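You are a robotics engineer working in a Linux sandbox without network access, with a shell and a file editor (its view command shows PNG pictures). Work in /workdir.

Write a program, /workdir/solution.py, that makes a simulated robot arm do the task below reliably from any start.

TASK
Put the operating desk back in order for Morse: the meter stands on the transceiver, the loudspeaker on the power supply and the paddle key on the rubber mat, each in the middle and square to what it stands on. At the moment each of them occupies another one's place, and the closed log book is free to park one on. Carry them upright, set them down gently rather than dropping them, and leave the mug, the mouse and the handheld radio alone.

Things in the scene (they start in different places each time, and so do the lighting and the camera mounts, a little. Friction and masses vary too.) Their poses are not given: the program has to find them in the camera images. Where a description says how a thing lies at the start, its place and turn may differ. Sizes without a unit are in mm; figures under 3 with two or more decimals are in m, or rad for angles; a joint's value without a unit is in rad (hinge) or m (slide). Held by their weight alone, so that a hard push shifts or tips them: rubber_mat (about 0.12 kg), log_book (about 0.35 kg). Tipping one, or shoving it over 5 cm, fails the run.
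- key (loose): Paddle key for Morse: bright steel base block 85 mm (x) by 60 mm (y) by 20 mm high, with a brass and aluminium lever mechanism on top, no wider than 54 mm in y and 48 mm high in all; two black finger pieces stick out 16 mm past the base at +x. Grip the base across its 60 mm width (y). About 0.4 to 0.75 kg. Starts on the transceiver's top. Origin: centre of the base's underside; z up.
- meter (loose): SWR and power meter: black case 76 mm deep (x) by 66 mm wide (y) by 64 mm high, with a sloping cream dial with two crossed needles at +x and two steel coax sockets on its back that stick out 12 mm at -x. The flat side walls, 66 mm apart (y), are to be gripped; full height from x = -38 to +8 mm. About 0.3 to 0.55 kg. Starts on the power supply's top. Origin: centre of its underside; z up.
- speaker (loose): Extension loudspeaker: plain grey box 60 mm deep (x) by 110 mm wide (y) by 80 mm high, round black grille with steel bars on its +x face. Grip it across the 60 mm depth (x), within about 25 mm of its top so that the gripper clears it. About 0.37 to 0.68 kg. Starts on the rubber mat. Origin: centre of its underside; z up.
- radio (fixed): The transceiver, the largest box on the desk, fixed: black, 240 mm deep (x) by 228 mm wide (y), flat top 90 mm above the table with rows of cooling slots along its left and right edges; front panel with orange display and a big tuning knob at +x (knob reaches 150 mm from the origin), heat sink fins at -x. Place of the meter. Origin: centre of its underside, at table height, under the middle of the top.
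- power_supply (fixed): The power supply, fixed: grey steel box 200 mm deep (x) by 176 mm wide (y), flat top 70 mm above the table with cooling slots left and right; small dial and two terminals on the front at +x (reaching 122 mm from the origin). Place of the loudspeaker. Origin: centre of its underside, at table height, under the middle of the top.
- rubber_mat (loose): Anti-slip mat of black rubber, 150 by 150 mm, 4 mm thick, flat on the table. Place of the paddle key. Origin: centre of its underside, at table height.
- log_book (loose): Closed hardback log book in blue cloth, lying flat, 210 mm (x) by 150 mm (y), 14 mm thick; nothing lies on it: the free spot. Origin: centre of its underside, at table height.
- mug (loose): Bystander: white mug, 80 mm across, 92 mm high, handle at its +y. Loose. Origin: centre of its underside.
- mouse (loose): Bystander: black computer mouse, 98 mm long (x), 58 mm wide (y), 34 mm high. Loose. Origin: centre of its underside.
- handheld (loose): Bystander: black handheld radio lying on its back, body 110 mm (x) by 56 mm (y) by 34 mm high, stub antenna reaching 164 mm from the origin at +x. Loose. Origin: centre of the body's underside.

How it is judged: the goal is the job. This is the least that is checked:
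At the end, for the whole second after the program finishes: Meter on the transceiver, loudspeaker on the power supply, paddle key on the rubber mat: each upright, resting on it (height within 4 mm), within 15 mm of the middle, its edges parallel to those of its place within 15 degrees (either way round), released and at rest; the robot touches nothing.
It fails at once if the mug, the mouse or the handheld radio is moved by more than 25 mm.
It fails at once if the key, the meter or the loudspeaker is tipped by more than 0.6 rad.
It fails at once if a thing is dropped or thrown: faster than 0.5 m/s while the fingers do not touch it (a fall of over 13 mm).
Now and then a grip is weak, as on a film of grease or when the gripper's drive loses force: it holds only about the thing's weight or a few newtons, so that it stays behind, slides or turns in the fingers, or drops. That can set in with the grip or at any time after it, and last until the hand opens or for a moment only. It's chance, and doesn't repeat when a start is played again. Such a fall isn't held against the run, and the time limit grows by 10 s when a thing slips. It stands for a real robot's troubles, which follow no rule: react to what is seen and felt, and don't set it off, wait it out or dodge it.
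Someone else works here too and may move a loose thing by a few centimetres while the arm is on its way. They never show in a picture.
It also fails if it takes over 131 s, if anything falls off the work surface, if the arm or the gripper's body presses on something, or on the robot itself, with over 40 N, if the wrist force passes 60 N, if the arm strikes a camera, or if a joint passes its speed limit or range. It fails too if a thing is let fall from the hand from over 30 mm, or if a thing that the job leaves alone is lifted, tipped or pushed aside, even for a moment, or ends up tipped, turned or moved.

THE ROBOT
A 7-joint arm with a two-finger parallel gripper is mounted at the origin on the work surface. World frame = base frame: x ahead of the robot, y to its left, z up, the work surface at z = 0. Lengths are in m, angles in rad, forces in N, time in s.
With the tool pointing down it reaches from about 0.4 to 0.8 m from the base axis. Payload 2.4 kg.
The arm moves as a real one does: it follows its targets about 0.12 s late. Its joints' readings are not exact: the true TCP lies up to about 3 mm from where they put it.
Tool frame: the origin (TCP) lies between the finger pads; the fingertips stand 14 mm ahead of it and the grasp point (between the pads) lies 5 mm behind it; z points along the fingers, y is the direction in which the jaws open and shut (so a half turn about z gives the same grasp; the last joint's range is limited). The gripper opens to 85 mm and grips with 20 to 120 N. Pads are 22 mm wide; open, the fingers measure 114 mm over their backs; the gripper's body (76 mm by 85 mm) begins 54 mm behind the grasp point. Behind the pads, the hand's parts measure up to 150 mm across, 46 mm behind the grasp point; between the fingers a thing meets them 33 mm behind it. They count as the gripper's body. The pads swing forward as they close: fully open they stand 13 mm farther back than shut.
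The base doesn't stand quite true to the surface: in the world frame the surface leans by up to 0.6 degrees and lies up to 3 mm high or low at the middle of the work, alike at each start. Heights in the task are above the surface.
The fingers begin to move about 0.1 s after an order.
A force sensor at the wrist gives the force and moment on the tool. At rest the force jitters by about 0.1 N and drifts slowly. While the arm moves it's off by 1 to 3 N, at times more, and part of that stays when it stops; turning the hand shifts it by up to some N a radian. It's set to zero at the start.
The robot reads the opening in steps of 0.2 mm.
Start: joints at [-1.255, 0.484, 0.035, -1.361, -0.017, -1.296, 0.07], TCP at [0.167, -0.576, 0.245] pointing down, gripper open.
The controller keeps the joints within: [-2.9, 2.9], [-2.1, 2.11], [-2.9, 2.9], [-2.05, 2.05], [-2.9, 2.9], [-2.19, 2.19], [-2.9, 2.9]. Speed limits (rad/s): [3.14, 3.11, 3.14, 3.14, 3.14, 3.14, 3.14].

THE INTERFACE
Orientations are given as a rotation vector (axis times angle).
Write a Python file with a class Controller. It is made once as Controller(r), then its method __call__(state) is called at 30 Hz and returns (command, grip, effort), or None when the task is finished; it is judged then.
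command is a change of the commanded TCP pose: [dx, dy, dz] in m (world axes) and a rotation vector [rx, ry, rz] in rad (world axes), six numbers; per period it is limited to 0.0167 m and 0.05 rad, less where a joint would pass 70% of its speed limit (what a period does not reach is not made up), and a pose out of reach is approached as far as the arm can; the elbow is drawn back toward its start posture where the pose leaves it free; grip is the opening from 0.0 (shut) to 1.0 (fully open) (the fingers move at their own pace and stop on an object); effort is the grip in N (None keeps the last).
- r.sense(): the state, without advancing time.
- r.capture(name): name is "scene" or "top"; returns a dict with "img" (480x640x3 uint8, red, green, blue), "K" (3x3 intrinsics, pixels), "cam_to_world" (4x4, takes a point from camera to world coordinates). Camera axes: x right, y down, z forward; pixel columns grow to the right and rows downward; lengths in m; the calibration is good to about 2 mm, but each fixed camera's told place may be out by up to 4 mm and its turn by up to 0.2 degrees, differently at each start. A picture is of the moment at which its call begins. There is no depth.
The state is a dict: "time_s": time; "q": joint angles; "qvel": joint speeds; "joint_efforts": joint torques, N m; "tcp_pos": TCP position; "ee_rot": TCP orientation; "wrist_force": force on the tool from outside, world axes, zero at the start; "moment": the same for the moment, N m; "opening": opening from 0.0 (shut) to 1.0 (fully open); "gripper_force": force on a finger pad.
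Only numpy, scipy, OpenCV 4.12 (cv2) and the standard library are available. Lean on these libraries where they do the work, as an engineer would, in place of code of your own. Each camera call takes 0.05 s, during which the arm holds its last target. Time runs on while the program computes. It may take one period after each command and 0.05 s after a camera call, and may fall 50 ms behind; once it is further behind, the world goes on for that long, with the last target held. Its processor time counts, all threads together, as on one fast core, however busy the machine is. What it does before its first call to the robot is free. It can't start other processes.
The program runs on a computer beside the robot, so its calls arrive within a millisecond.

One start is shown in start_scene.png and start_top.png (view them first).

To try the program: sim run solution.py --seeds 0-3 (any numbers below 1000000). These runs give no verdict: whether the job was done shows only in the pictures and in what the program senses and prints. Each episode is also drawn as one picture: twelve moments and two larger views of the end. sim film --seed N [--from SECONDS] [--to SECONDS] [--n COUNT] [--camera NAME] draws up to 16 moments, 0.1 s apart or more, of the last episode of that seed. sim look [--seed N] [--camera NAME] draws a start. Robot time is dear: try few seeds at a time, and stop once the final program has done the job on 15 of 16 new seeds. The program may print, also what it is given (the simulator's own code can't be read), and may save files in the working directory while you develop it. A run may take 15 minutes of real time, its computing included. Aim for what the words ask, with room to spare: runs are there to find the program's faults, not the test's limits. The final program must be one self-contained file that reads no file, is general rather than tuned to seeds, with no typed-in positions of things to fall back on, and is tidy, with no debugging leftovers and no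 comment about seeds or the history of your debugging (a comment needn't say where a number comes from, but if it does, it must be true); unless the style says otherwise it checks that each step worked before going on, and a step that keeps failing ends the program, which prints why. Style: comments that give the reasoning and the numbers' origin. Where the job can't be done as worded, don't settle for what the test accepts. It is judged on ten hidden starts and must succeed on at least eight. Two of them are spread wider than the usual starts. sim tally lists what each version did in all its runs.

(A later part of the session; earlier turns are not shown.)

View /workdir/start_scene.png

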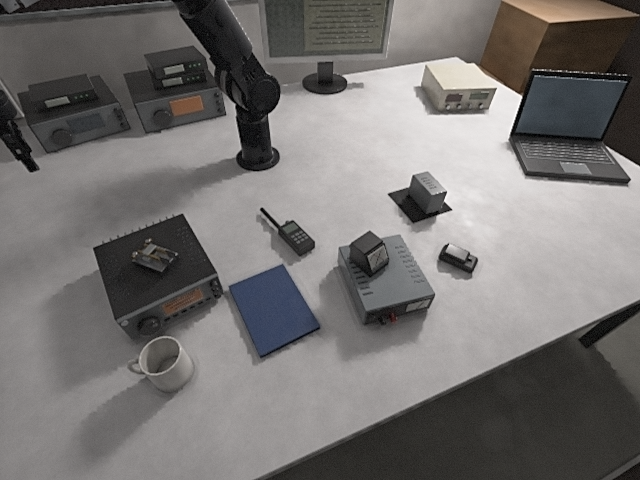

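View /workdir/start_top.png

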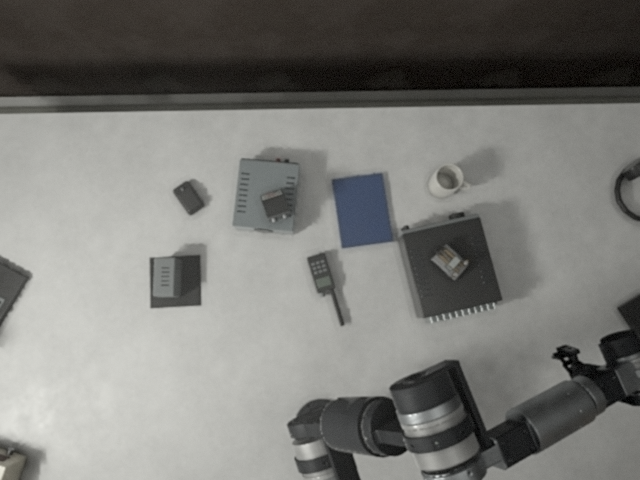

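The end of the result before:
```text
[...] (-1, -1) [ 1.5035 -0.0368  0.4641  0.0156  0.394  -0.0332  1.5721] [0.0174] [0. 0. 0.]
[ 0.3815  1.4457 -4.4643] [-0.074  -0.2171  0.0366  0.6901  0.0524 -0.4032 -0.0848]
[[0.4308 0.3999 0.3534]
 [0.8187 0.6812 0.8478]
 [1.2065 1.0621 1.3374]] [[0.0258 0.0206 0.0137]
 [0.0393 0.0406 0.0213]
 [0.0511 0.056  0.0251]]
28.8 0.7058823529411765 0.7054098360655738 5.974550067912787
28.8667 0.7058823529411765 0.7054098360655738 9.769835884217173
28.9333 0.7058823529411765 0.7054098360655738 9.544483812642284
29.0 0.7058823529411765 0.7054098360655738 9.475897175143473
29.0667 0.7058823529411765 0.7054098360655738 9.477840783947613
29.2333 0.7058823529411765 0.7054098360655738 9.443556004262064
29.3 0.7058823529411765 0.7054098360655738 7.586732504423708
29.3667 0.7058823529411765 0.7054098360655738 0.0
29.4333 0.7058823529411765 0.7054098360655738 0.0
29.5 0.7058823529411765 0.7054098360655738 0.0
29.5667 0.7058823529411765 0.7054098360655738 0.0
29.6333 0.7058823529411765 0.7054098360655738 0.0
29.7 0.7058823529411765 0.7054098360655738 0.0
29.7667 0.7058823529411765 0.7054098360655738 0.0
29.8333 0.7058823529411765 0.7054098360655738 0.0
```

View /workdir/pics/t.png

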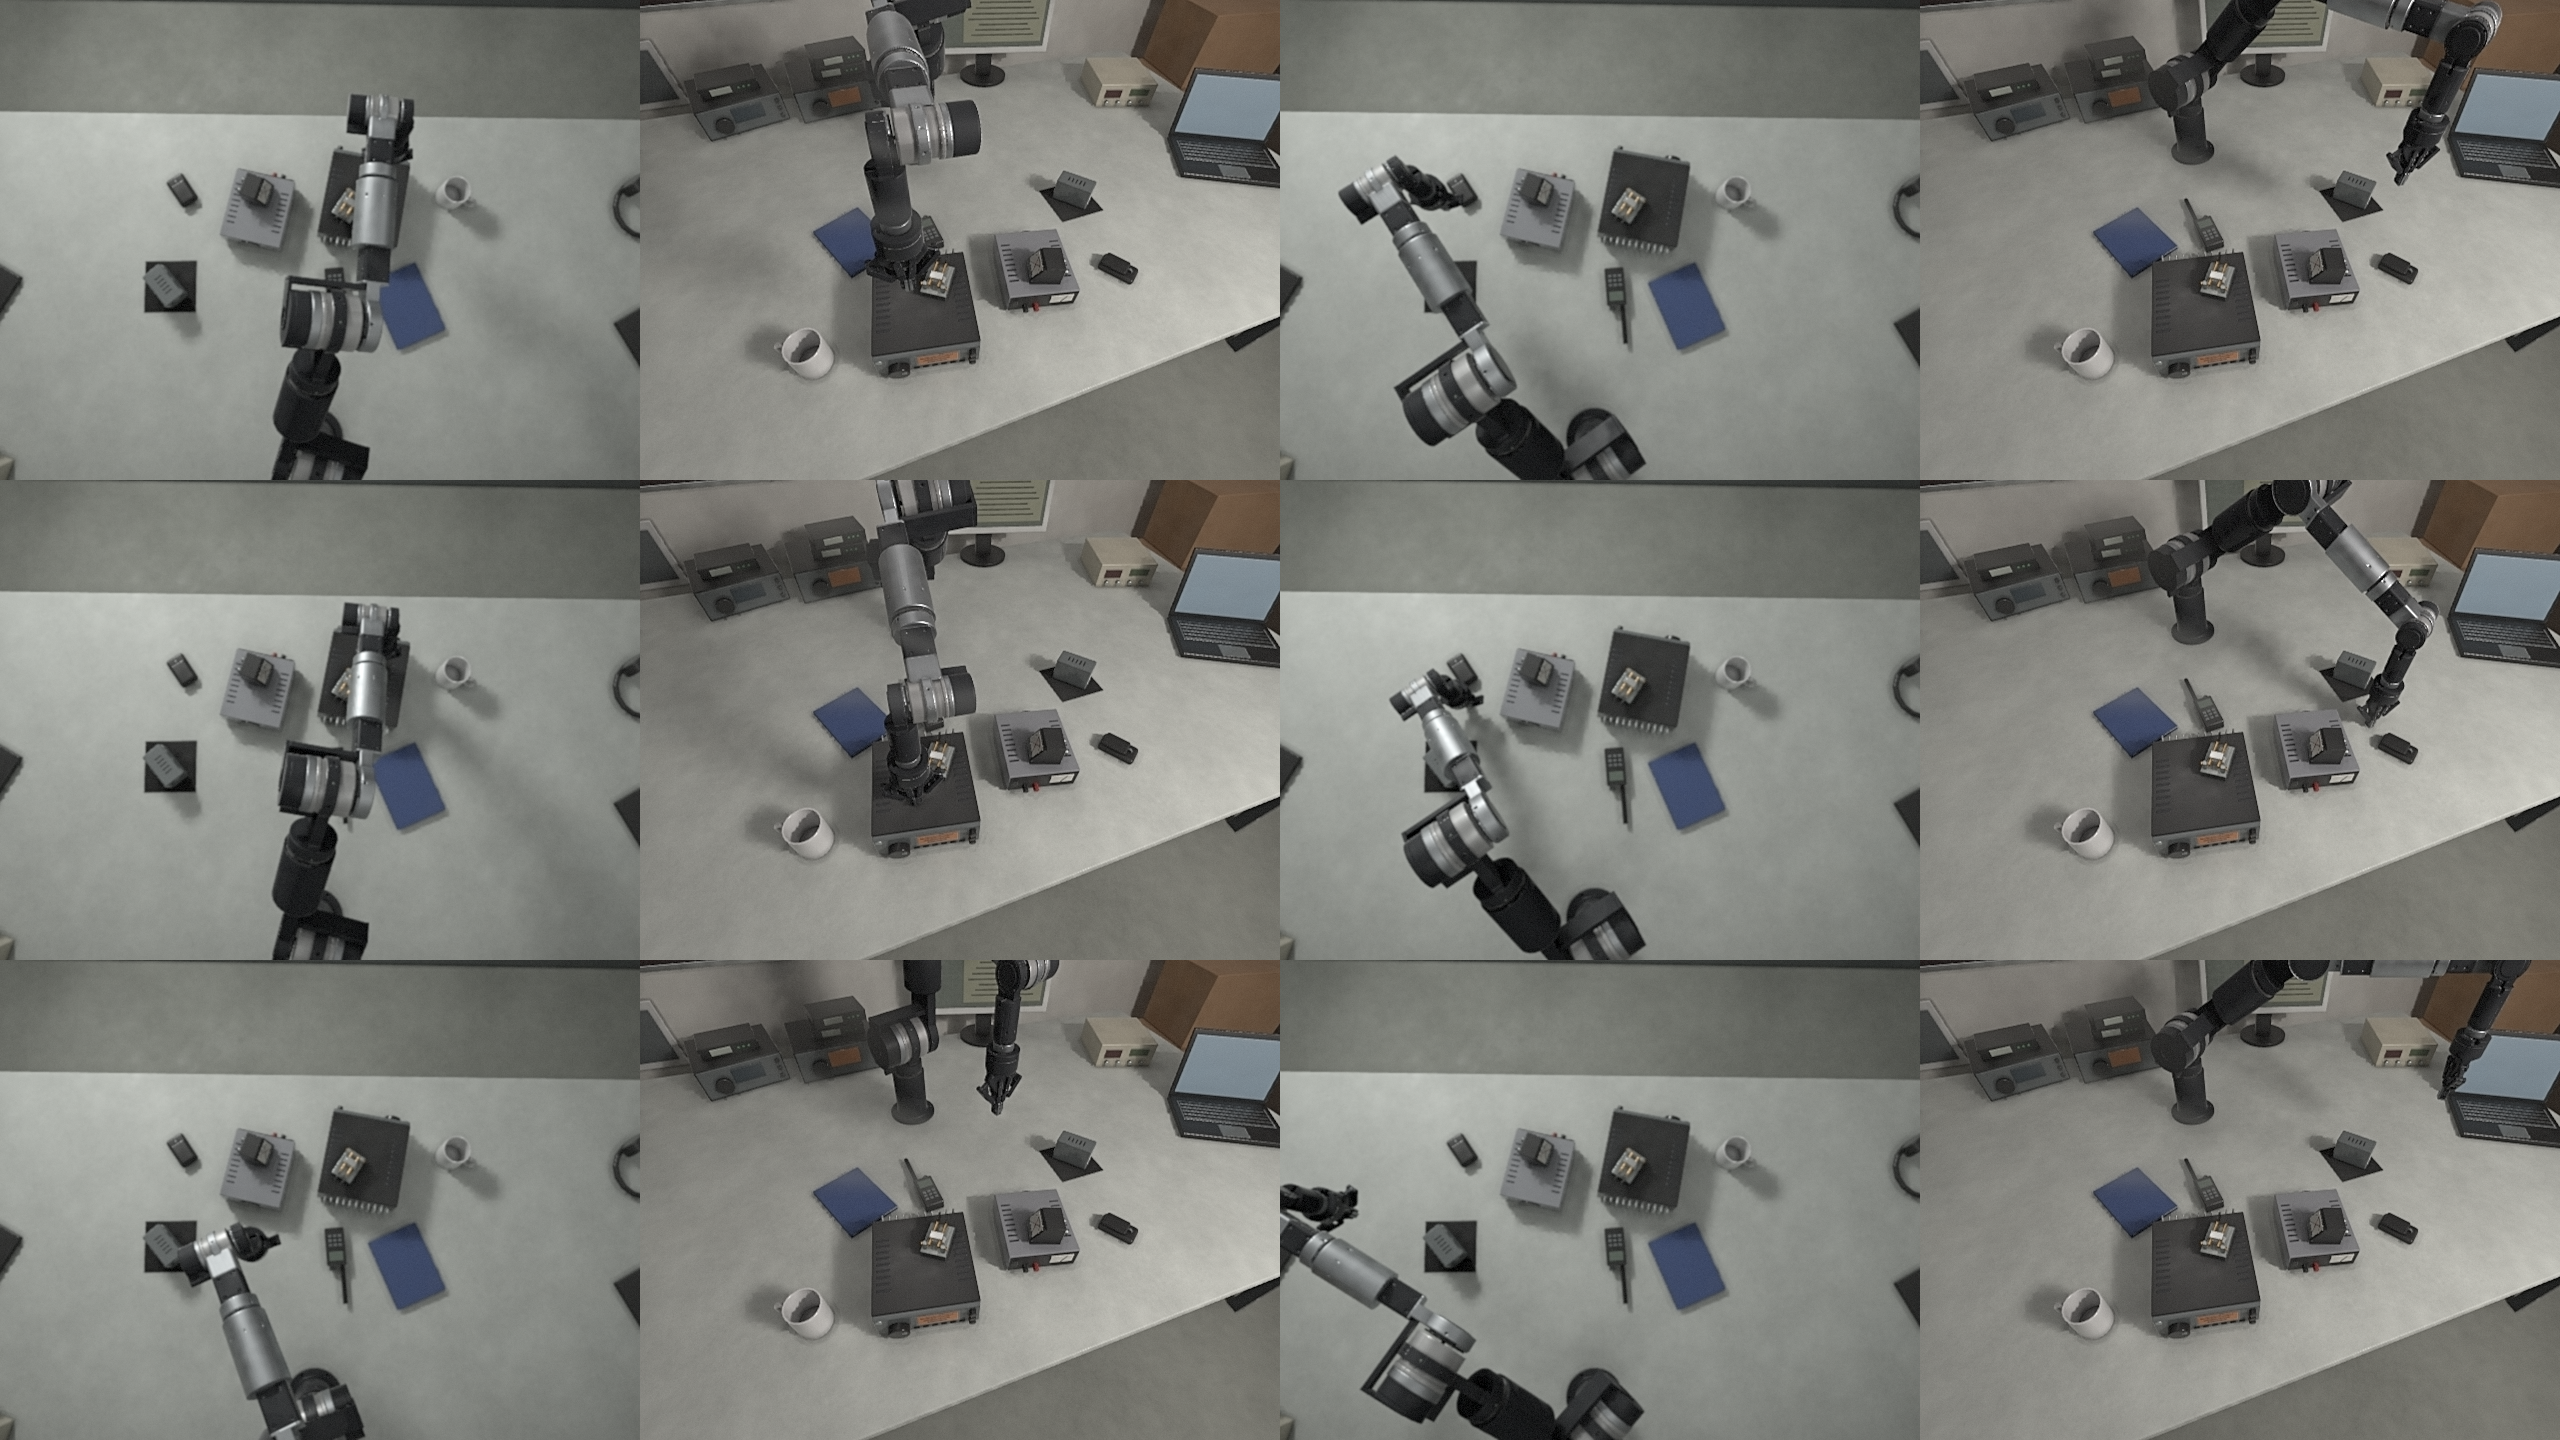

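```bash
cd /workdir; cat > fk.py <<'E'
import pickle,numpy as np,cv2
from scipy.spatial.transform import Rotation as R
log,im=pickle.load(open('data/probe.pkl','rb'))
np.set_printoptions(precision=4,suppress=True,linewidth=200)
Q=np.array([l[0]['q'] for l in log]);P=np.array([l[0]['tcp_pos'] for l in log]);E=R.from_rotvec([l[0]['ee_rot'] for l in log])
ax='zyzyzyz'; s=[1,1,1,-1,1,-1,1]
Rs=[R.from_euler('z',Q[:,0])]
for i in range(1,7): Rs.append(Rs[-1]*R.from_euler(ax[i],s[i]*Q[:,i]))
print((Rs[-1].inv()*E).as_rotvec()[0])
cols={0:[1],1:[2],2:[0,1],3:[2],4:[0,1],5:[0]}
A=np.concatenate([Rs[i].as_matrix()[:,:,c] for i,c in cols.items()],2).reshape(len(Q)*3,-1)
A=np.c_[np.tile([0,0,1.],len(Q)),A]
x,res,*_=np.linalg.lstsq(A,P.ravel(),rcond=None); print(x,np.sqrt(res/len(A)))
E
python3 fk.py
cat > crops.py <<'E'
import pickle,cv2,numpy as np
# crops around the key and meter, to read off their parts
spec=[(4,'top',278,190),(4,'scene',385,272),(6,'scene',262,308),(6,'top',380,195),(7,'scene',278,288),(11,'scene',252,308),(0,'scene',172,272),(10,'scene',142,256),(2,'scene',152,244),(14,'top',447,277),
(3,'scene',276,305),(8,'scene',172,265),(6,'scene',165,272),(7,'scene',165,252),(11,'scene',384,248),(0,'scene',388,266),(10,'scene',268,282),(22,'top',284,215),(11,'top',270,222),(7,'top',456,287)]
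t=[]
for s,n,u,v in spec:
    d=pickle.load(open(f'data/s{s}.pkl','rb'));im=np.mean([c['img'] for c in d[n]],0)[...,::-1]
    im=255*(im/255)**0.7; t.append(cv2.resize(im[v-32:v+32,u-32:u+32],None,fx=6,fy=6,interpolation=cv2.INTER_CUBIC).clip(0,255).astype('u1'))
cv2.imwrite('pics/t.png',np.vstack([np.hstack(t[i:i+5]) for i in range(0,20,5)]))
E
python3 crops.py
```

View /workdir/pics/t.png

```text
[-0.    -0.     3.141]
[-0.032   0.0763  0.4396  0.     -0.0651  0.4069  0.0004 -0.0456 -0.0002] [0.0003]
```

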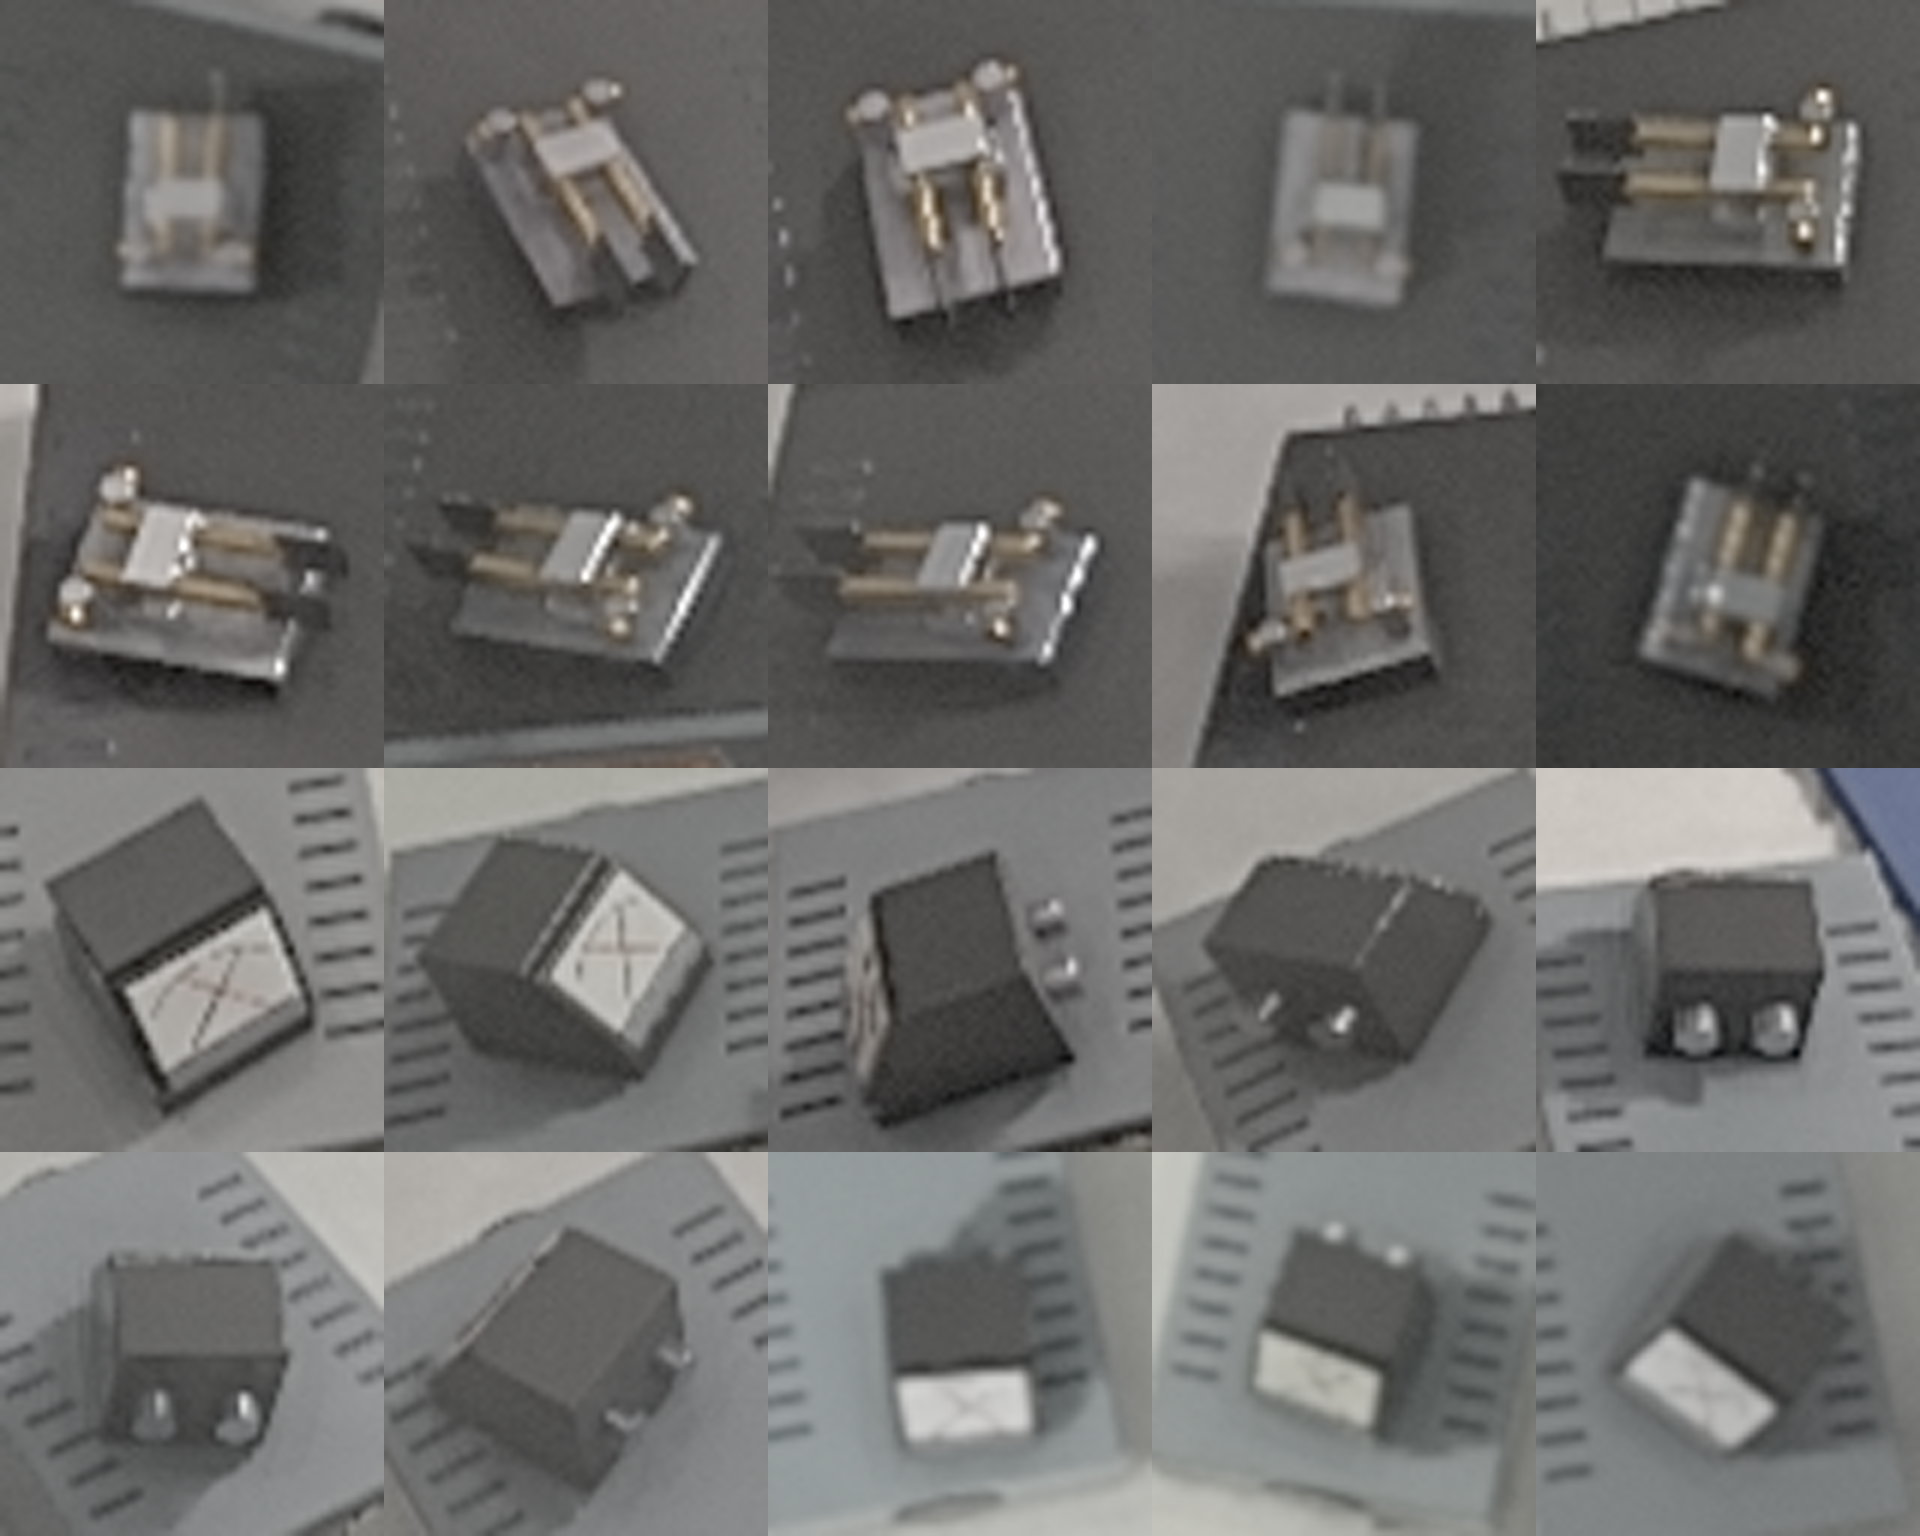

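```bash
cd /workdir; cat > vis.py <<'E'
import numpy as np
import cv2
from scipy.optimize import least_squares
from scipy.spatial import ConvexHull
from scipy.spatial.transform import Rotation

MM = 1e-3
UP = np.array([0.0, 0.0, 1.0])


def table_z(x, y):
    """Height of the desk in the base frame: a plane fitted to seven fingertip touches."""
    return 0.0004 + 0.0014 * x - 0.0045 * y


def rot_z(angle):
    c, s = np.cos(angle), np.sin(angle)
    return np.array([[c, -s, 0.0], [s, c, 0.0], [0.0, 0.0, 1.0]])


def wrap(angle, period=2 * np.pi):
    return (angle + period / 2) % period - period / 2


# A picture is turned into a stack of evidence maps: eight for edges, by direction, then one per colour.
DIRECTIONS = 8
BLACK, GREY, BLUE, BRASS, LIGHT = range(DIRECTIONS, DIRECTIONS + 5)


class Shape:
    def __init__(self, profile, width, spacing, period, creases=True, outline=True):
        profile = np.array(profile, float)
        n = len(profile)
        left, right = (np.c_[profile[:, 0], np.full(n, s * width / 2), profile[:, 1]] for s in (1, -1))
        self.corners = np.r_[left, right] * MM
        self.planes = ConvexHull(self.corners).equations
        self.half = self.corners.max(0)[:2]
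        self.height = self.corners[:, 2].max()
        self.spacing, self.period, self.creases = spacing, period, creases
        self.edges = np.zeros((0, 4, 3))
        self.spots = np.zeros((0, 2, 3))
        self.colours = np.zeros(0, int)
        if outline:
            d = np.roll(profile, -1, 0) - profile
            normals = np.c_[d[:, 1], np.zeros(n), -d[:, 0]] / np.linalg.norm(d, axis=1)[:, None]
            for i in range(n):
                j = (i + 1) % n
                self.line(left[i], right[i], normals[i - 1], normals[i])
                self.line(left[i], left[j], normals[i], (0, 1, 0))
                self.line(right[i], right[j], normals[i], (0, -1, 0))

    def line(self, a, b, normal=UP, other=None):
        a, b = np.array(a, float), np.array(b, float)
        length = np.linalg.norm(b - a)
        n = int(round(length / self.spacing))
        new = [(MM * (a + (i + 0.5) / n * (b - a)), (b - a) / length, normal, normal if other is None else other)
               for i in range(n)]
        self.edges = np.r_[self.edges, np.reshape(new, (-1, 4, 3))]

    def frame(self, a, b, half_width, normal=UP):
        c = [(a[0], half_width, a[1]), (b[0], half_width, b[1]), (b[0], -half_width, b[1]), (a[0], -half_width, a[1])]
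        for i in range(4):
            self.line(c[i - 1], c[i], normal)

    def paint(self, colour, xz, ys, normal=UP):
        new = [(MM * np.array([x, y, z]), normal) for x, z in xz for y in ys]
        self.spots = np.r_[self.spots, new]
        self.colours = np.r_[self.colours, [colour] * len(new)]


def box(depth, height, bottom=0):
    return [(-depth / 2, bottom), (depth / 2, bottom), (depth / 2, height), (-depth / 2, height)]


def make_shapes():
    def place(depth, width, height, colour, period, bottom=0):
        s = Shape(box(depth, height, bottom), width, 16, period, creases=height > 20)
        s.paint(colour, [(x, height) for x in np.linspace(-0.42, 0.42, 5) * depth], np.linspace(-0.42, 0.42, 5) * width)
        return s

    speaker = Shape(box(60, 80), 110, 9, np.pi)
    speaker.paint(GREY, [(x, 80) for x in (-22, 22)], np.linspace(-45, 45, 6))

    meter = Shape([(-38, 0), (38, 0), (38, 12), (8, 64), (-38, 64)], 66, 7, 2 * np.pi)
    slope = np.array([52, 0, 30]) / 60
    meter.frame((12, 58), (35, 18), 28, slope)
    meter.paint(BLACK, [(x, 64) for x in (-30, -15, 0)], (-24, 0, 24))
    meter.paint(LIGHT, [(17, 50), (23.5, 38), (30, 27)], (-20, 0, 20), slope)

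    key = Shape(box(85, 48), 60, 6, 2 * np.pi, outline=False)
    key.frame((-42.5, 20), (42.5, 20), 30)
    key.frame((-14, 48), (2, 48), 16)
    key.paint(LIGHT, [(-6, 48)], (-10, -3, 3, 10))
    key.paint(BRASS, [(x, 38) for x in (12, 18, 24, 30)], (-11, 11))

    return {"radio": place(240, 228, 90, BLACK, np.pi), "supply": place(200, 176, 70, GREY, np.pi),
            "mat": place(150, 150, 4, BLACK, np.pi / 2), "book": place(210, 150, 14, BLUE, np.pi),
            "key": key, "meter": meter, "speaker": speaker}


SHAPES = make_shapes()


class Body:
    def __init__(self, name, xy, yaw, level=0.0, score=0.0):
        self.name, self.shape = name, SHAPES[name]
        self.xy, self.yaw, self.level, self.score = np.array(xy, float), yaw, level, score

    @property
    def origin(self):
        return np.r_[self.xy, table_z(*self.xy) + self.level]

    def to_world(self, points):
        return points @ rot_z(self.yaw).T + self.origin

    def to_local(self, points):
        return (points - self.origin) @ rot_z(self.yaw)

    def hides(self, points, eye):
        """Which of the points have this body between them and the eye (ray clipped by the hull's planes)."""
        start, planes = self.to_local(points), self.shape.planes
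        outside = start @ planes[:, :3].T + planes[:, 3]
        rate = (self.to_local(eye) - start) @ planes[:, :3].T
        t = -outside / np.where(rate == 0, 1e-12, rate)
        enter = np.where(rate < 0, t, 0.0).max(1)
        leave = np.where(rate >= 0, t, 1.0).min(1)
        return leave - enter > 0.005


def ramp(value, zero, one):
    return np.clip((value - zero) / (one - zero), 0.0, 1.0)


class View:
    def __init__(self, shot, correction=np.zeros(6)):
        self.K, self.told = np.array(shot["K"]), np.array(shot["cam_to_world"])
        self.correct(correction)
        img = shot["img"].astype(np.float32)
        small = cv2.medianBlur(cv2.resize(img, None, fx=1 / 8, fy=1 / 8, interpolation=cv2.INTER_AREA), 3)
        desk = cv2.blur(cv2.morphologyEx(small, cv2.MORPH_CLOSE, np.ones((25, 25), np.uint8)), (9, 9))
        rel = img / cv2.resize(desk + 1, img.shape[1::-1])
        self.rel = rel
        r, g, b = cv2.split(cv2.GaussianBlur(rel, (0, 0), 0.7))
        self.grey = grey = (r + g + b) / 3
        log = np.log(grey + 0.15)
        gx, gy = (cv2.Scharr(log, -1, i, 1 - i, scale=1 / 32) for i in (1, 0))
        size = cv2.magnitude(gx, gy)
        strength = size / (size + 0.04)
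        c2, s2 = ((gx * gx - gy * gy) / (size * size + 1e-9), 2 * gx * gy / (size * size + 1e-9))
        maps = [strength * np.maximum(c2 * np.float32(np.cos(a)) + s2 * np.float32(np.sin(a)), 0) ** 2
                for a in np.arange(DIRECTIONS) * 2 * np.pi / DIRECTIONS]
        blue = ramp((b - r) / (grey + 0.1), 0.15, 0.35)
        maps += [ramp(grey, 0.62, 0.45) * (1 - blue),
                 ramp(grey, 0.3, 0.45) * ramp(grey, 1.0, 0.85) * (1 - blue),
                 blue,
                 ramp(r - b, 0.04, 0.16),
                 ramp(grey, 0.45, 0.7)]
        self.maps = np.array(maps)
        self.wide = np.array([cv2.dilate(m, np.ones((3, 3), np.uint8)) for m in maps])
        self.free = np.ones(grey.shape, np.uint8)

    def correct(self, correction):
        rotation = Rotation.from_rotvec(correction[3:]).as_matrix() @ self.told[:3, :3]
        self.eye = self.told[:3, 3] + correction[:3]
        self.KR = self.K @ rotation.T

    def project(self, points):
        h = (points - self.eye) @ self.KR.T
        return h[..., :2] / h[..., 2:]

    def edges(self, body):
        """Edge samples facing this camera: local points, and unit normals in the picture."""
        shape = body.shape
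        point, tangent, n1, n2 = shape.edges.transpose(1, 0, 2)
        ray = body.to_local(self.eye) - point
        ray /= np.linalg.norm(ray, axis=1)[:, None]
        c1, c2 = (n1 * ray).sum(1), (n2 * ray).sum(1)
        marking = (n1 == n2).all(1)
        keep = (c1 * c2 < 0) | ((np.minimum(c1, c2) > 0.25) & (marking | shape.creases))
        d = self.project(body.to_world(point + MM * tangent)) - self.project(body.to_world(point))
        length = np.linalg.norm(d, axis=1) + 1e-12
        keep &= length > 0.12
        return point[keep], (d[:, ::-1] * (1, -1) / length[:, None])[keep]

    def probes(self, body):
        points, normals = self.edges(body)
        bins = np.rint(np.arctan2(normals[:, 1], normals[:, 0]) * DIRECTIONS / np.pi).astype(int) % DIRECTIONS
        spots, facing = body.shape.spots.transpose(1, 0, 2)
        ray = body.to_local(self.eye) - spots
        keep = (facing * ray).sum(1) > 0.25 * np.linalg.norm(ray, axis=1)
        weights = np.r_[np.full(len(points), 0.75 / len(points)), np.full(keep.sum(), 0.25 / keep.sum())]
        return np.r_[points, spots[keep]], np.r_[bins, body.shape.colours[keep]], weights

    def scores(self, body, offsets, wide):
        points, channels, weights = self.probes(body)
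        a = ((body.to_world(points) - self.eye) @ self.KR.T).astype(np.float32)
        b = (offsets @ self.KR[:, :2].T).astype(np.float32)
        depth = a[:, 2:] + b[:, 2]
        maps = self.wide if wide else self.maps
        _, rows, cols = maps.shape
        u = ((a[:, :1] + b[:, 0]) / depth + 0.5).astype(np.int32).clip(0, cols - 1)
        v = ((a[:, 1:2] + b[:, 1]) / depth + 0.5).astype(np.int32).clip(0, rows - 1)
        return weights.astype(np.float32) @ maps.take((channels[:, None].astype(np.int32) * rows + v) * cols + u)

    def sees(self, points, others):
        uv = np.rint(self.project(points)).astype(int).clip(0, (self.free.shape[1] - 1, self.free.shape[0] - 1))
        seen = self.free[uv[:, 1], uv[:, 0]] > 0
        for other in others:
            seen &= ~other.hides(points, self.eye)
        return seen

    def measure(self, body, others, reach):
        points, normals = self.edges(body)
        seen = self.sees(body.to_world(points), others)
        points, normals = points[seen], normals[seen]
        if not len(points):
            return points, normals, np.zeros(0), np.zeros(0)
        uv = self.project(body.to_world(points))
        steps = np.arange(-reach - 0.5, reach + 0.51, 0.25)
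        at = (uv[:, None] + steps[None, :, None] * normals[:, None]).astype(np.float32)
        along = (normals[:, None, ::-1] * (1, -1)).astype(np.float32)
        profile = sum(cv2.remap(self.grey, at + k * along, None, cv2.INTER_CUBIC) for k in (-1, 0, 1)) / 3
        slope = np.abs(profile[:, 4:] - profile[:, :-4])
        steps = steps[2:-2]
        peak = (slope >= np.roll(slope, 1, 1)) & (slope >= np.roll(slope, -1, 1))
        peak[:, [0, -1]] = False
        merit = slope * peak * np.exp(-0.5 * (steps / (0.7 * reach)) ** 2)
        best = merit.argmax(1)
        merit = merit.max(1)
        return points, normals, (uv * normals).sum(1) + steps[best], merit / (merit + 0.03)


def grid(half, step):
    n = int(np.ceil(half / step - 1e-9))
    return np.arange(-n, n + 1) * step


def sweep(views, body, half, step, turns, wide):
    offsets = np.stack(np.meshgrid(grid(half, step), grid(half, step)), -1).reshape(-1, 2)
    found = []
    for turn in turns:
        trial = Body(body.name, body.xy, body.yaw + turn, body.level)
        scores = sum(view.scores(trial, offsets, wide) for view in views) / len(views)
        trial.xy, trial.score = body.xy + offsets[scores.argmax()], scores.max()
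        found.append(trial)
    return found


def search(views, name, centres, half, level, keep=6):
    shape = SHAPES[name]
    radius = np.linalg.norm(shape.half)
    step = 0.008 if radius > 0.1 else 0.005
    turns = np.linspace(0, shape.period, int(shape.period * radius / (1.4 * step)), endpoint=False)
    rough = [b for c in centres for b in sweep(views, Body(name, c, 0.0, level), half, step, turns, True)]
    best = []
    for body in sorted(rough, key=lambda b: -b.score):
        if all(np.linalg.norm(body.xy - b.xy) + radius * abs(wrap(body.yaw - b.yaw, shape.period)) > 2.5 * step for b in best):
            best.append(body)
            if len(best) == keep:
                break
    fine = [max(sweep(views, b, 1.5 * step, step / 4, grid(turns[1], turns[1] / 3), False), key=lambda b: b.score) for b in best]
    return sorted(fine, key=lambda b: -b.score)


CAMERA_SIGMA = np.array([0.002] * 3 + [np.radians(0.1)] * 3)


def refine(views, bodies, others=(), align=False):
    n = 3 * len(bodies)
    x = np.r_[np.ravel([[*b.xy, b.yaw] for b in bodies]), np.zeros(6 * len(views) * align)]

    def apply(x):
        for body, pose in zip(bodies, x[:n].reshape(-1, 3)):
            body.xy, body.yaw = pose[:2].copy(), pose[2]
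        for view, correction in zip(views, x[n:].reshape(-1, 6)):
            view.correct(correction * CAMERA_SIGMA)

    def residuals(x):
        apply(x)
        return np.concatenate([w * ((v.project(b.to_world(p)) * normals).sum(1) - target)
                               for v, b, (p, normals, target, w) in found] + [0.5 * x[n:]])

    for reach in (4, 3, 2, 2) if align else (2.5, 2):
        found = [(v, b, v.measure(b, [o for o in (*bodies, *others) if o.name != b.name], reach)) for v in views for b in bodies]
        x = least_squares(residuals, x, loss="soft_l1", f_scale=0.4, x_scale="jac", max_nfev=6).x
        apply(x)
    return x[n:].reshape(-1, 6) * CAMERA_SIGMA
E
cat > tv.py <<'E'
import os; os.environ['OPENBLAS_NUM_THREADS']='1'
import pickle,sys,time,cv2,numpy as np
from vis import *
cv2.setNumThreads(1)
np.set_printoptions(precision=1,suppress=True,linewidth=200)
def draw(v,img,bodies,box,k=3):
    im=cv2.resize((255*(img[...,::-1]/255)**.7).astype('u1'),None,fx=k,fy=k,interpolation=cv2.INTER_CUBIC)
    for b in bodies:
        p,n=v.edges(b); w=b.to_world(p); s=v.sees(w,[o for o in bodies if o is not b])
        for q in v.project(w)[s]: cv2.circle(im,tuple(np.rint((q+.5)*k-.5).astype(int)),1,(0,255,0),-1)
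    return im[box[1]*k:box[3]*k,box[0]*k:box[2]*k]
def one(s):
    d=pickle.load(open(f'data/s{s}.pkl','rb')); t0=time.process_time()
    views=[View(d[n][0]) for n in ('top','scene')]; t1=time.process_time()
    tiles=[(x,y) for x in (.4,.7) for y in (-.45,-.15,.15,.45)]
    B={};txt=''
    for n in ('radio','supply','book','mat'):
        c=search(views,n,tiles,.15,0.)
        c=[b for b in c if all(np.linalg.norm(b.xy-o.xy)>.15 for o in B.values())]
        B[n]=c[0]; alt=[b.score for b in c if np.linalg.norm(b.xy-c[0].xy)>.02 or abs(wrap(b.yaw-c[0].yaw,b.shape.period))>.2]
        txt+=' %s %.2f/%.2f'%(n,c[0].score,alt[0] if alt else 0)
    t2=time.process_time()
    cor=refine(views,list(B.values()),align=True); t3=time.process_time()
    for n,p in (('key','radio'),('meter','supply'),('speaker','mat')):
        c=search(views,n,[B[p].xy],.1,B[p].shape.height)
        B[n]=c[0]; alt=[b.score for b in c if np.linalg.norm(b.xy-c[0].xy)>.01 or abs(wrap(b.yaw-c[0].yaw,b.shape.period))>.2]
        txt+=' %s %.2f/%.2f'%(n,c[0].score,alt[0] if alt else 0)
        refine(views,[B[n]],B.values())
    t4=time.process_time()
    cor=refine(views,list(B.values()),align=True)
    print(s,txt,'T %.2f %.2f %.2f %.2f'%(t1-t0,t2-t1,t3-t2,t4-t3),(cor/CAMERA_SIGMA).ravel())
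    cv2.imwrite(f'pics/v{s}.png',np.hstack([draw(views[0],d['top'][0]['img'],list(B.values()),(110,130,530,400),2),draw(views[1],d['scene'][0]['img'],list(B.values()),(90,140,510,410),2)]))
    return s,B,cor
if __name__=='__main__':
    from multiprocessing import Pool
    r=Pool(4).map(one,range(24)); pickle.dump(r,open('data/fits.pkl','wb'))
    for b in range(6): cv2.imwrite(f'pics/V{b}.png',np.vstack([cv2.imread(f'pics/v{s}.png') for s in range(4*b,4*b+4)]))
E
python3 tv.py
```

View /workdir/pics/V0.png

```text
2  radio 0.64/0.58 supply 0.61/0.49 book 0.78/0.45 mat 0.69/0.00 key 0.65/0.56 meter 0.65/0.54 speaker 0.71/0.45 T 0.17 1.64 0.11 0.26 [-1.  -0.3  8.   2.   4.1  0.4  1.   0.3  5.3 -0.3 -0.  -1. ]
3  radio 0.72/0.57 supply 0.60/0.45 book 0.78/0.45 mat 0.72/0.00 key 0.55/0.42 meter 0.66/0.48 speaker 0.71/0.46 T 0.04 1.63 0.10 0.26 [-1.1 -0.2  5.8  2.5  1.2  0.4  1.1  0.3  3.5  0.3  1.2 -1.2]
8  radio 0.62/0.56 supply 0.54/0.41 book 0.77/0.48 mat 0.67/0.00 key 0.63/0.48 meter 0.65/0.54 speaker 0.65/0.46 T 0.03 1.64 0.11 0.25 [-0.2  0.4  4.6  0.4 -0.   0.2  0.2 -0.4  4.4  0.8 -0.2  0. ]
9  radio 0.62/0.53 supply 0.57/0.43 book 0.74/0.46 mat 0.69/0.00 key 0.55/0.48 meter 0.65/0.52 speaker 0.70/0.52 T 0.04 1.68 0.10 0.27 [-2.1  0.4  5.4  1.5  0.7  2.1  2.1 -0.4  3.8  1.4 -1.8 -1.2]
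16  radio 0.63/0.58 supply 0.54/0.48 book 0.66/0.40 mat 0.67/0.00 key 0.65/0.55 meter 0.66/0.46 speaker 0.69/0.44 T 0.04 1.68 0.11 0.26 [ 0.1  0.5  6.7  3.   0.5  2.1 -0.1 -0.5  5.6  0.6 -1.4 -0.6]
17  radio 0.53/0.44 supply 0.58/0.00 book 0.65/0.43 mat 0.69/0.00 key 0.59/0.51 meter 0.64/0.47 speaker 0.69/0.47 T 0.05 1.69 0.11 0.26 [-0.   0.3  7.1  0.7 -0.2  1.2  0.  -0.3  3.4  3.8  0.4 -0.6]
6  radio 0.67/0.60 supply 0.54/0.00 book 0.70/0.40 mat 0.69/0.00 key 0.65/0.49 meter 0.57/0.42 speaker 0.62/0.43 T 0.17 1.68 0.10 0.27 [-0.1  0.1  4.7  1.6 -0.1  0.3  0.1 -0.1  2.2  0.9 -0.2 -0.2]
7  radio 0.69/0.57 supply 0.58/0.43 book 0.69/0.45 mat 0.68/0.00 key 0.65/0.48 meter 0.62/0.46 speaker 0.64/0.43 T 0.04 1.65 0.10 0.26 [-0.4  0.9  5.9  0.2  0.5  0.   0.4 -0.9  2.8  0.9 -1.6  0.3]
10  radio 0.64/0.56 supply 0.54/0.44 book 0.69/0.42 mat 0.74/0.00 key 0.61/0.48 meter 0.58/0.39 speaker 0.68/0.43 T 0.04 1.85 0.11 0.26 [-0.5  0.9  7.2  0.2  0.9  1.   0.5 -0.8  4.8 -0.2 -0.6 -0.4]
11  radio 0.66/0.57 supply 0.58/0.46 book 0.77/0.46 mat 0.73/0.00 key 0.62/0.47 meter 0.69/0.41 speaker 0.68/0.48 T 0.04 1.69 0.10 0.27 [-0.4  0.5  5.3 -1.5  0.7 -0.3  0.4 -0.5  4.5 -1.3 -0.4  0.6]
18  radio 0.63/0.58 supply 0.54/0.45 book 0.76/0.44 mat 0.74/0.00 key 0.52/0.45 meter 0.61/0.42 speaker 0.72/0.44 T 0.04 1.78 0.11 0.26 [-0.3 -0.   9.5  0.4  1.1 -0.1  0.3  0.1  5.1 -0.4 -0.8  0.1]
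19  radio 0.59/0.54 supply 0.56/0.43 book 0.77/0.43 mat 0.63/0.00 key 0.61/0.47 meter 0.65/0.45 speaker 0.63/0.43 T 0.04 1.74 0.10 0.26 [-0.4 -1.7  6.3  3.   2.8 -1.2  0.4  1.8  2.2  1.5 -0.5  0.1]
0  radio 0.59/0.53 supply 0.58/0.45 book 0.69/0.41 mat 0.64/0.00 key 0.63/0.50 meter 0.64/0.46 speaker 0.62/0.46 T 0.17 1.88 0.11 0.26 [-0.9  0.2  6.3  0.5  3.   1.2  0.9 -0.2  1.   1.1 -0.4 -1.2]
1  radio 0.57/0.52 supply 0.53/0.47 book 0.63/0.40 mat 0.63/0.00 key 0.61/0.45 meter 0.65/0.47 speaker 0.70/0.49 T 0.04 1.73 0.10 0.26 [ 0.3  0.2  4.5 -2.6  0.7 -0.  -0.4 -0.2  5.9 -0.5 -1.7  0.3]
14  radio 0.70/0.55 supply 0.56/0.47 book 0.74/0.40 mat 0.70/0.00 key 0.60/0.44 meter 0.60/0.48 speaker 0.67/0.43 T 0.04 2.02 0.11 0.27 [-0.3 -0.9  3.7  0.2  0.7 -0.6  0.3  0.9  3.6 -2.2 -0.2  0. ]
15  radio 0.65/0.52 supply 0.57/0.46 book 0.75/0.41 mat 0.74/0.00 key 0.63/0.51 meter 0.52/0.51 speaker 0.69/0.46 T 0.03 1.65 0.10 0.25 [-0.7  0.6  6.6 -1.6  1.  -0.3  0.7 -0.5  4.7 -0.9 -0.5  0.5]
22  radio 0.72/0.54 supply 0.54/0.00 book 0.67/0.39 mat 0.78/0.00 key 0.62/0.45 meter 0.50/0.34 speaker 0.73/0.53 T 0.03 1.63 0.10 0.26 [-0.6  1.   3.4 -0.   2.7  1.   0.5 -1.   1.8 -0.6  2.2 -0.3]
23  radio 0.65/0.53 supply 0.56/0.48 book 0.74/0.44 mat 0.68/0.00 key 0.62/0.47 meter 0.58/0.51 speaker 0.68/0.45 T 0.03 1.73 0.09 0.26 [-1.1  0.5  5.3  2.   0.5  1.2  1.1 -0.5  3.7  0.2 -0.7 -0.6]
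4  radio 0.62/0.55 supply 0.57/0.45 book 0.74/0.00 mat 0.73/0.00 key 0.61/0.47 meter 0.62/0.48 speaker 0.69/0.42 T 0.17 1.61 0.11 0.25 [-0.2 -1.7  5.8  6.  -0.1  0.3  0.2  1.8  2.2  1.2 -1.4 -4.7]
5  radio 0.67/0.56 supply 0.57/0.43 book 0.80/0.50 mat 0.69/0.00 key 0.53/0.44 meter 0.65/0.48 speaker 0.69/0.48 T 0.04 1.73 0.11 0.26 [-1.3  0.1  6.   0.1 -0.1  0.4  1.3 -0.1  2.7  0.6  0.  -0.6]
12  radio 0.63/0.54 supply 0.57/0.44 book 0.66/0.40 mat 0.72/0.00 key 0.64/0.59 meter 0.58/0.50 speaker 0.69/0.44 T 0.03 2.04 0.12 0.28 [-0.3 -0.3  2.   0.1 -0.1  0.5  0.3  0.3  4.   0.1 -0.2 -1.2]
13  radio 0.61/0.57 supply 0.56/0.39 book 0.78/0.45 mat 0.72/0.00 key 0.62/0.48 meter 0.59/0.49 speaker 0.73/0.47 T 0.03 1.62 0.10 0.25 [-2.3  0.7  5.7 -0.2  0.5 -0.2  2.2 -0.7  4.   1.8 -0.7  0.4]
20  radio 0.65/0.56 supply 0.63/0.46 book 0.74/0.44 mat 0.77/0.00 key 0.56/0.46 meter 0.56/0.44 speaker 0.70/0.45 T 0.03 1.64 0.10 0.27 [-0.3  1.   1.   0.2 -0.1 -0.3  0.3 -0.9  1.3  2.1  0.5  1. ]
21  radio 0.63/0.52 supply 0.57/0.47 book 0.74/0.43 mat 0.73/0.00 key 0.64/0.46 meter 0.63/0.43 speaker 0.71/0.57 T 0.04 2.07 0.10 0.27 [-1.3 -0.7  3.6 -1.2  0.9 -0.6  1.3  0.7  1.7 -1.8 -0.  -0. ]
```

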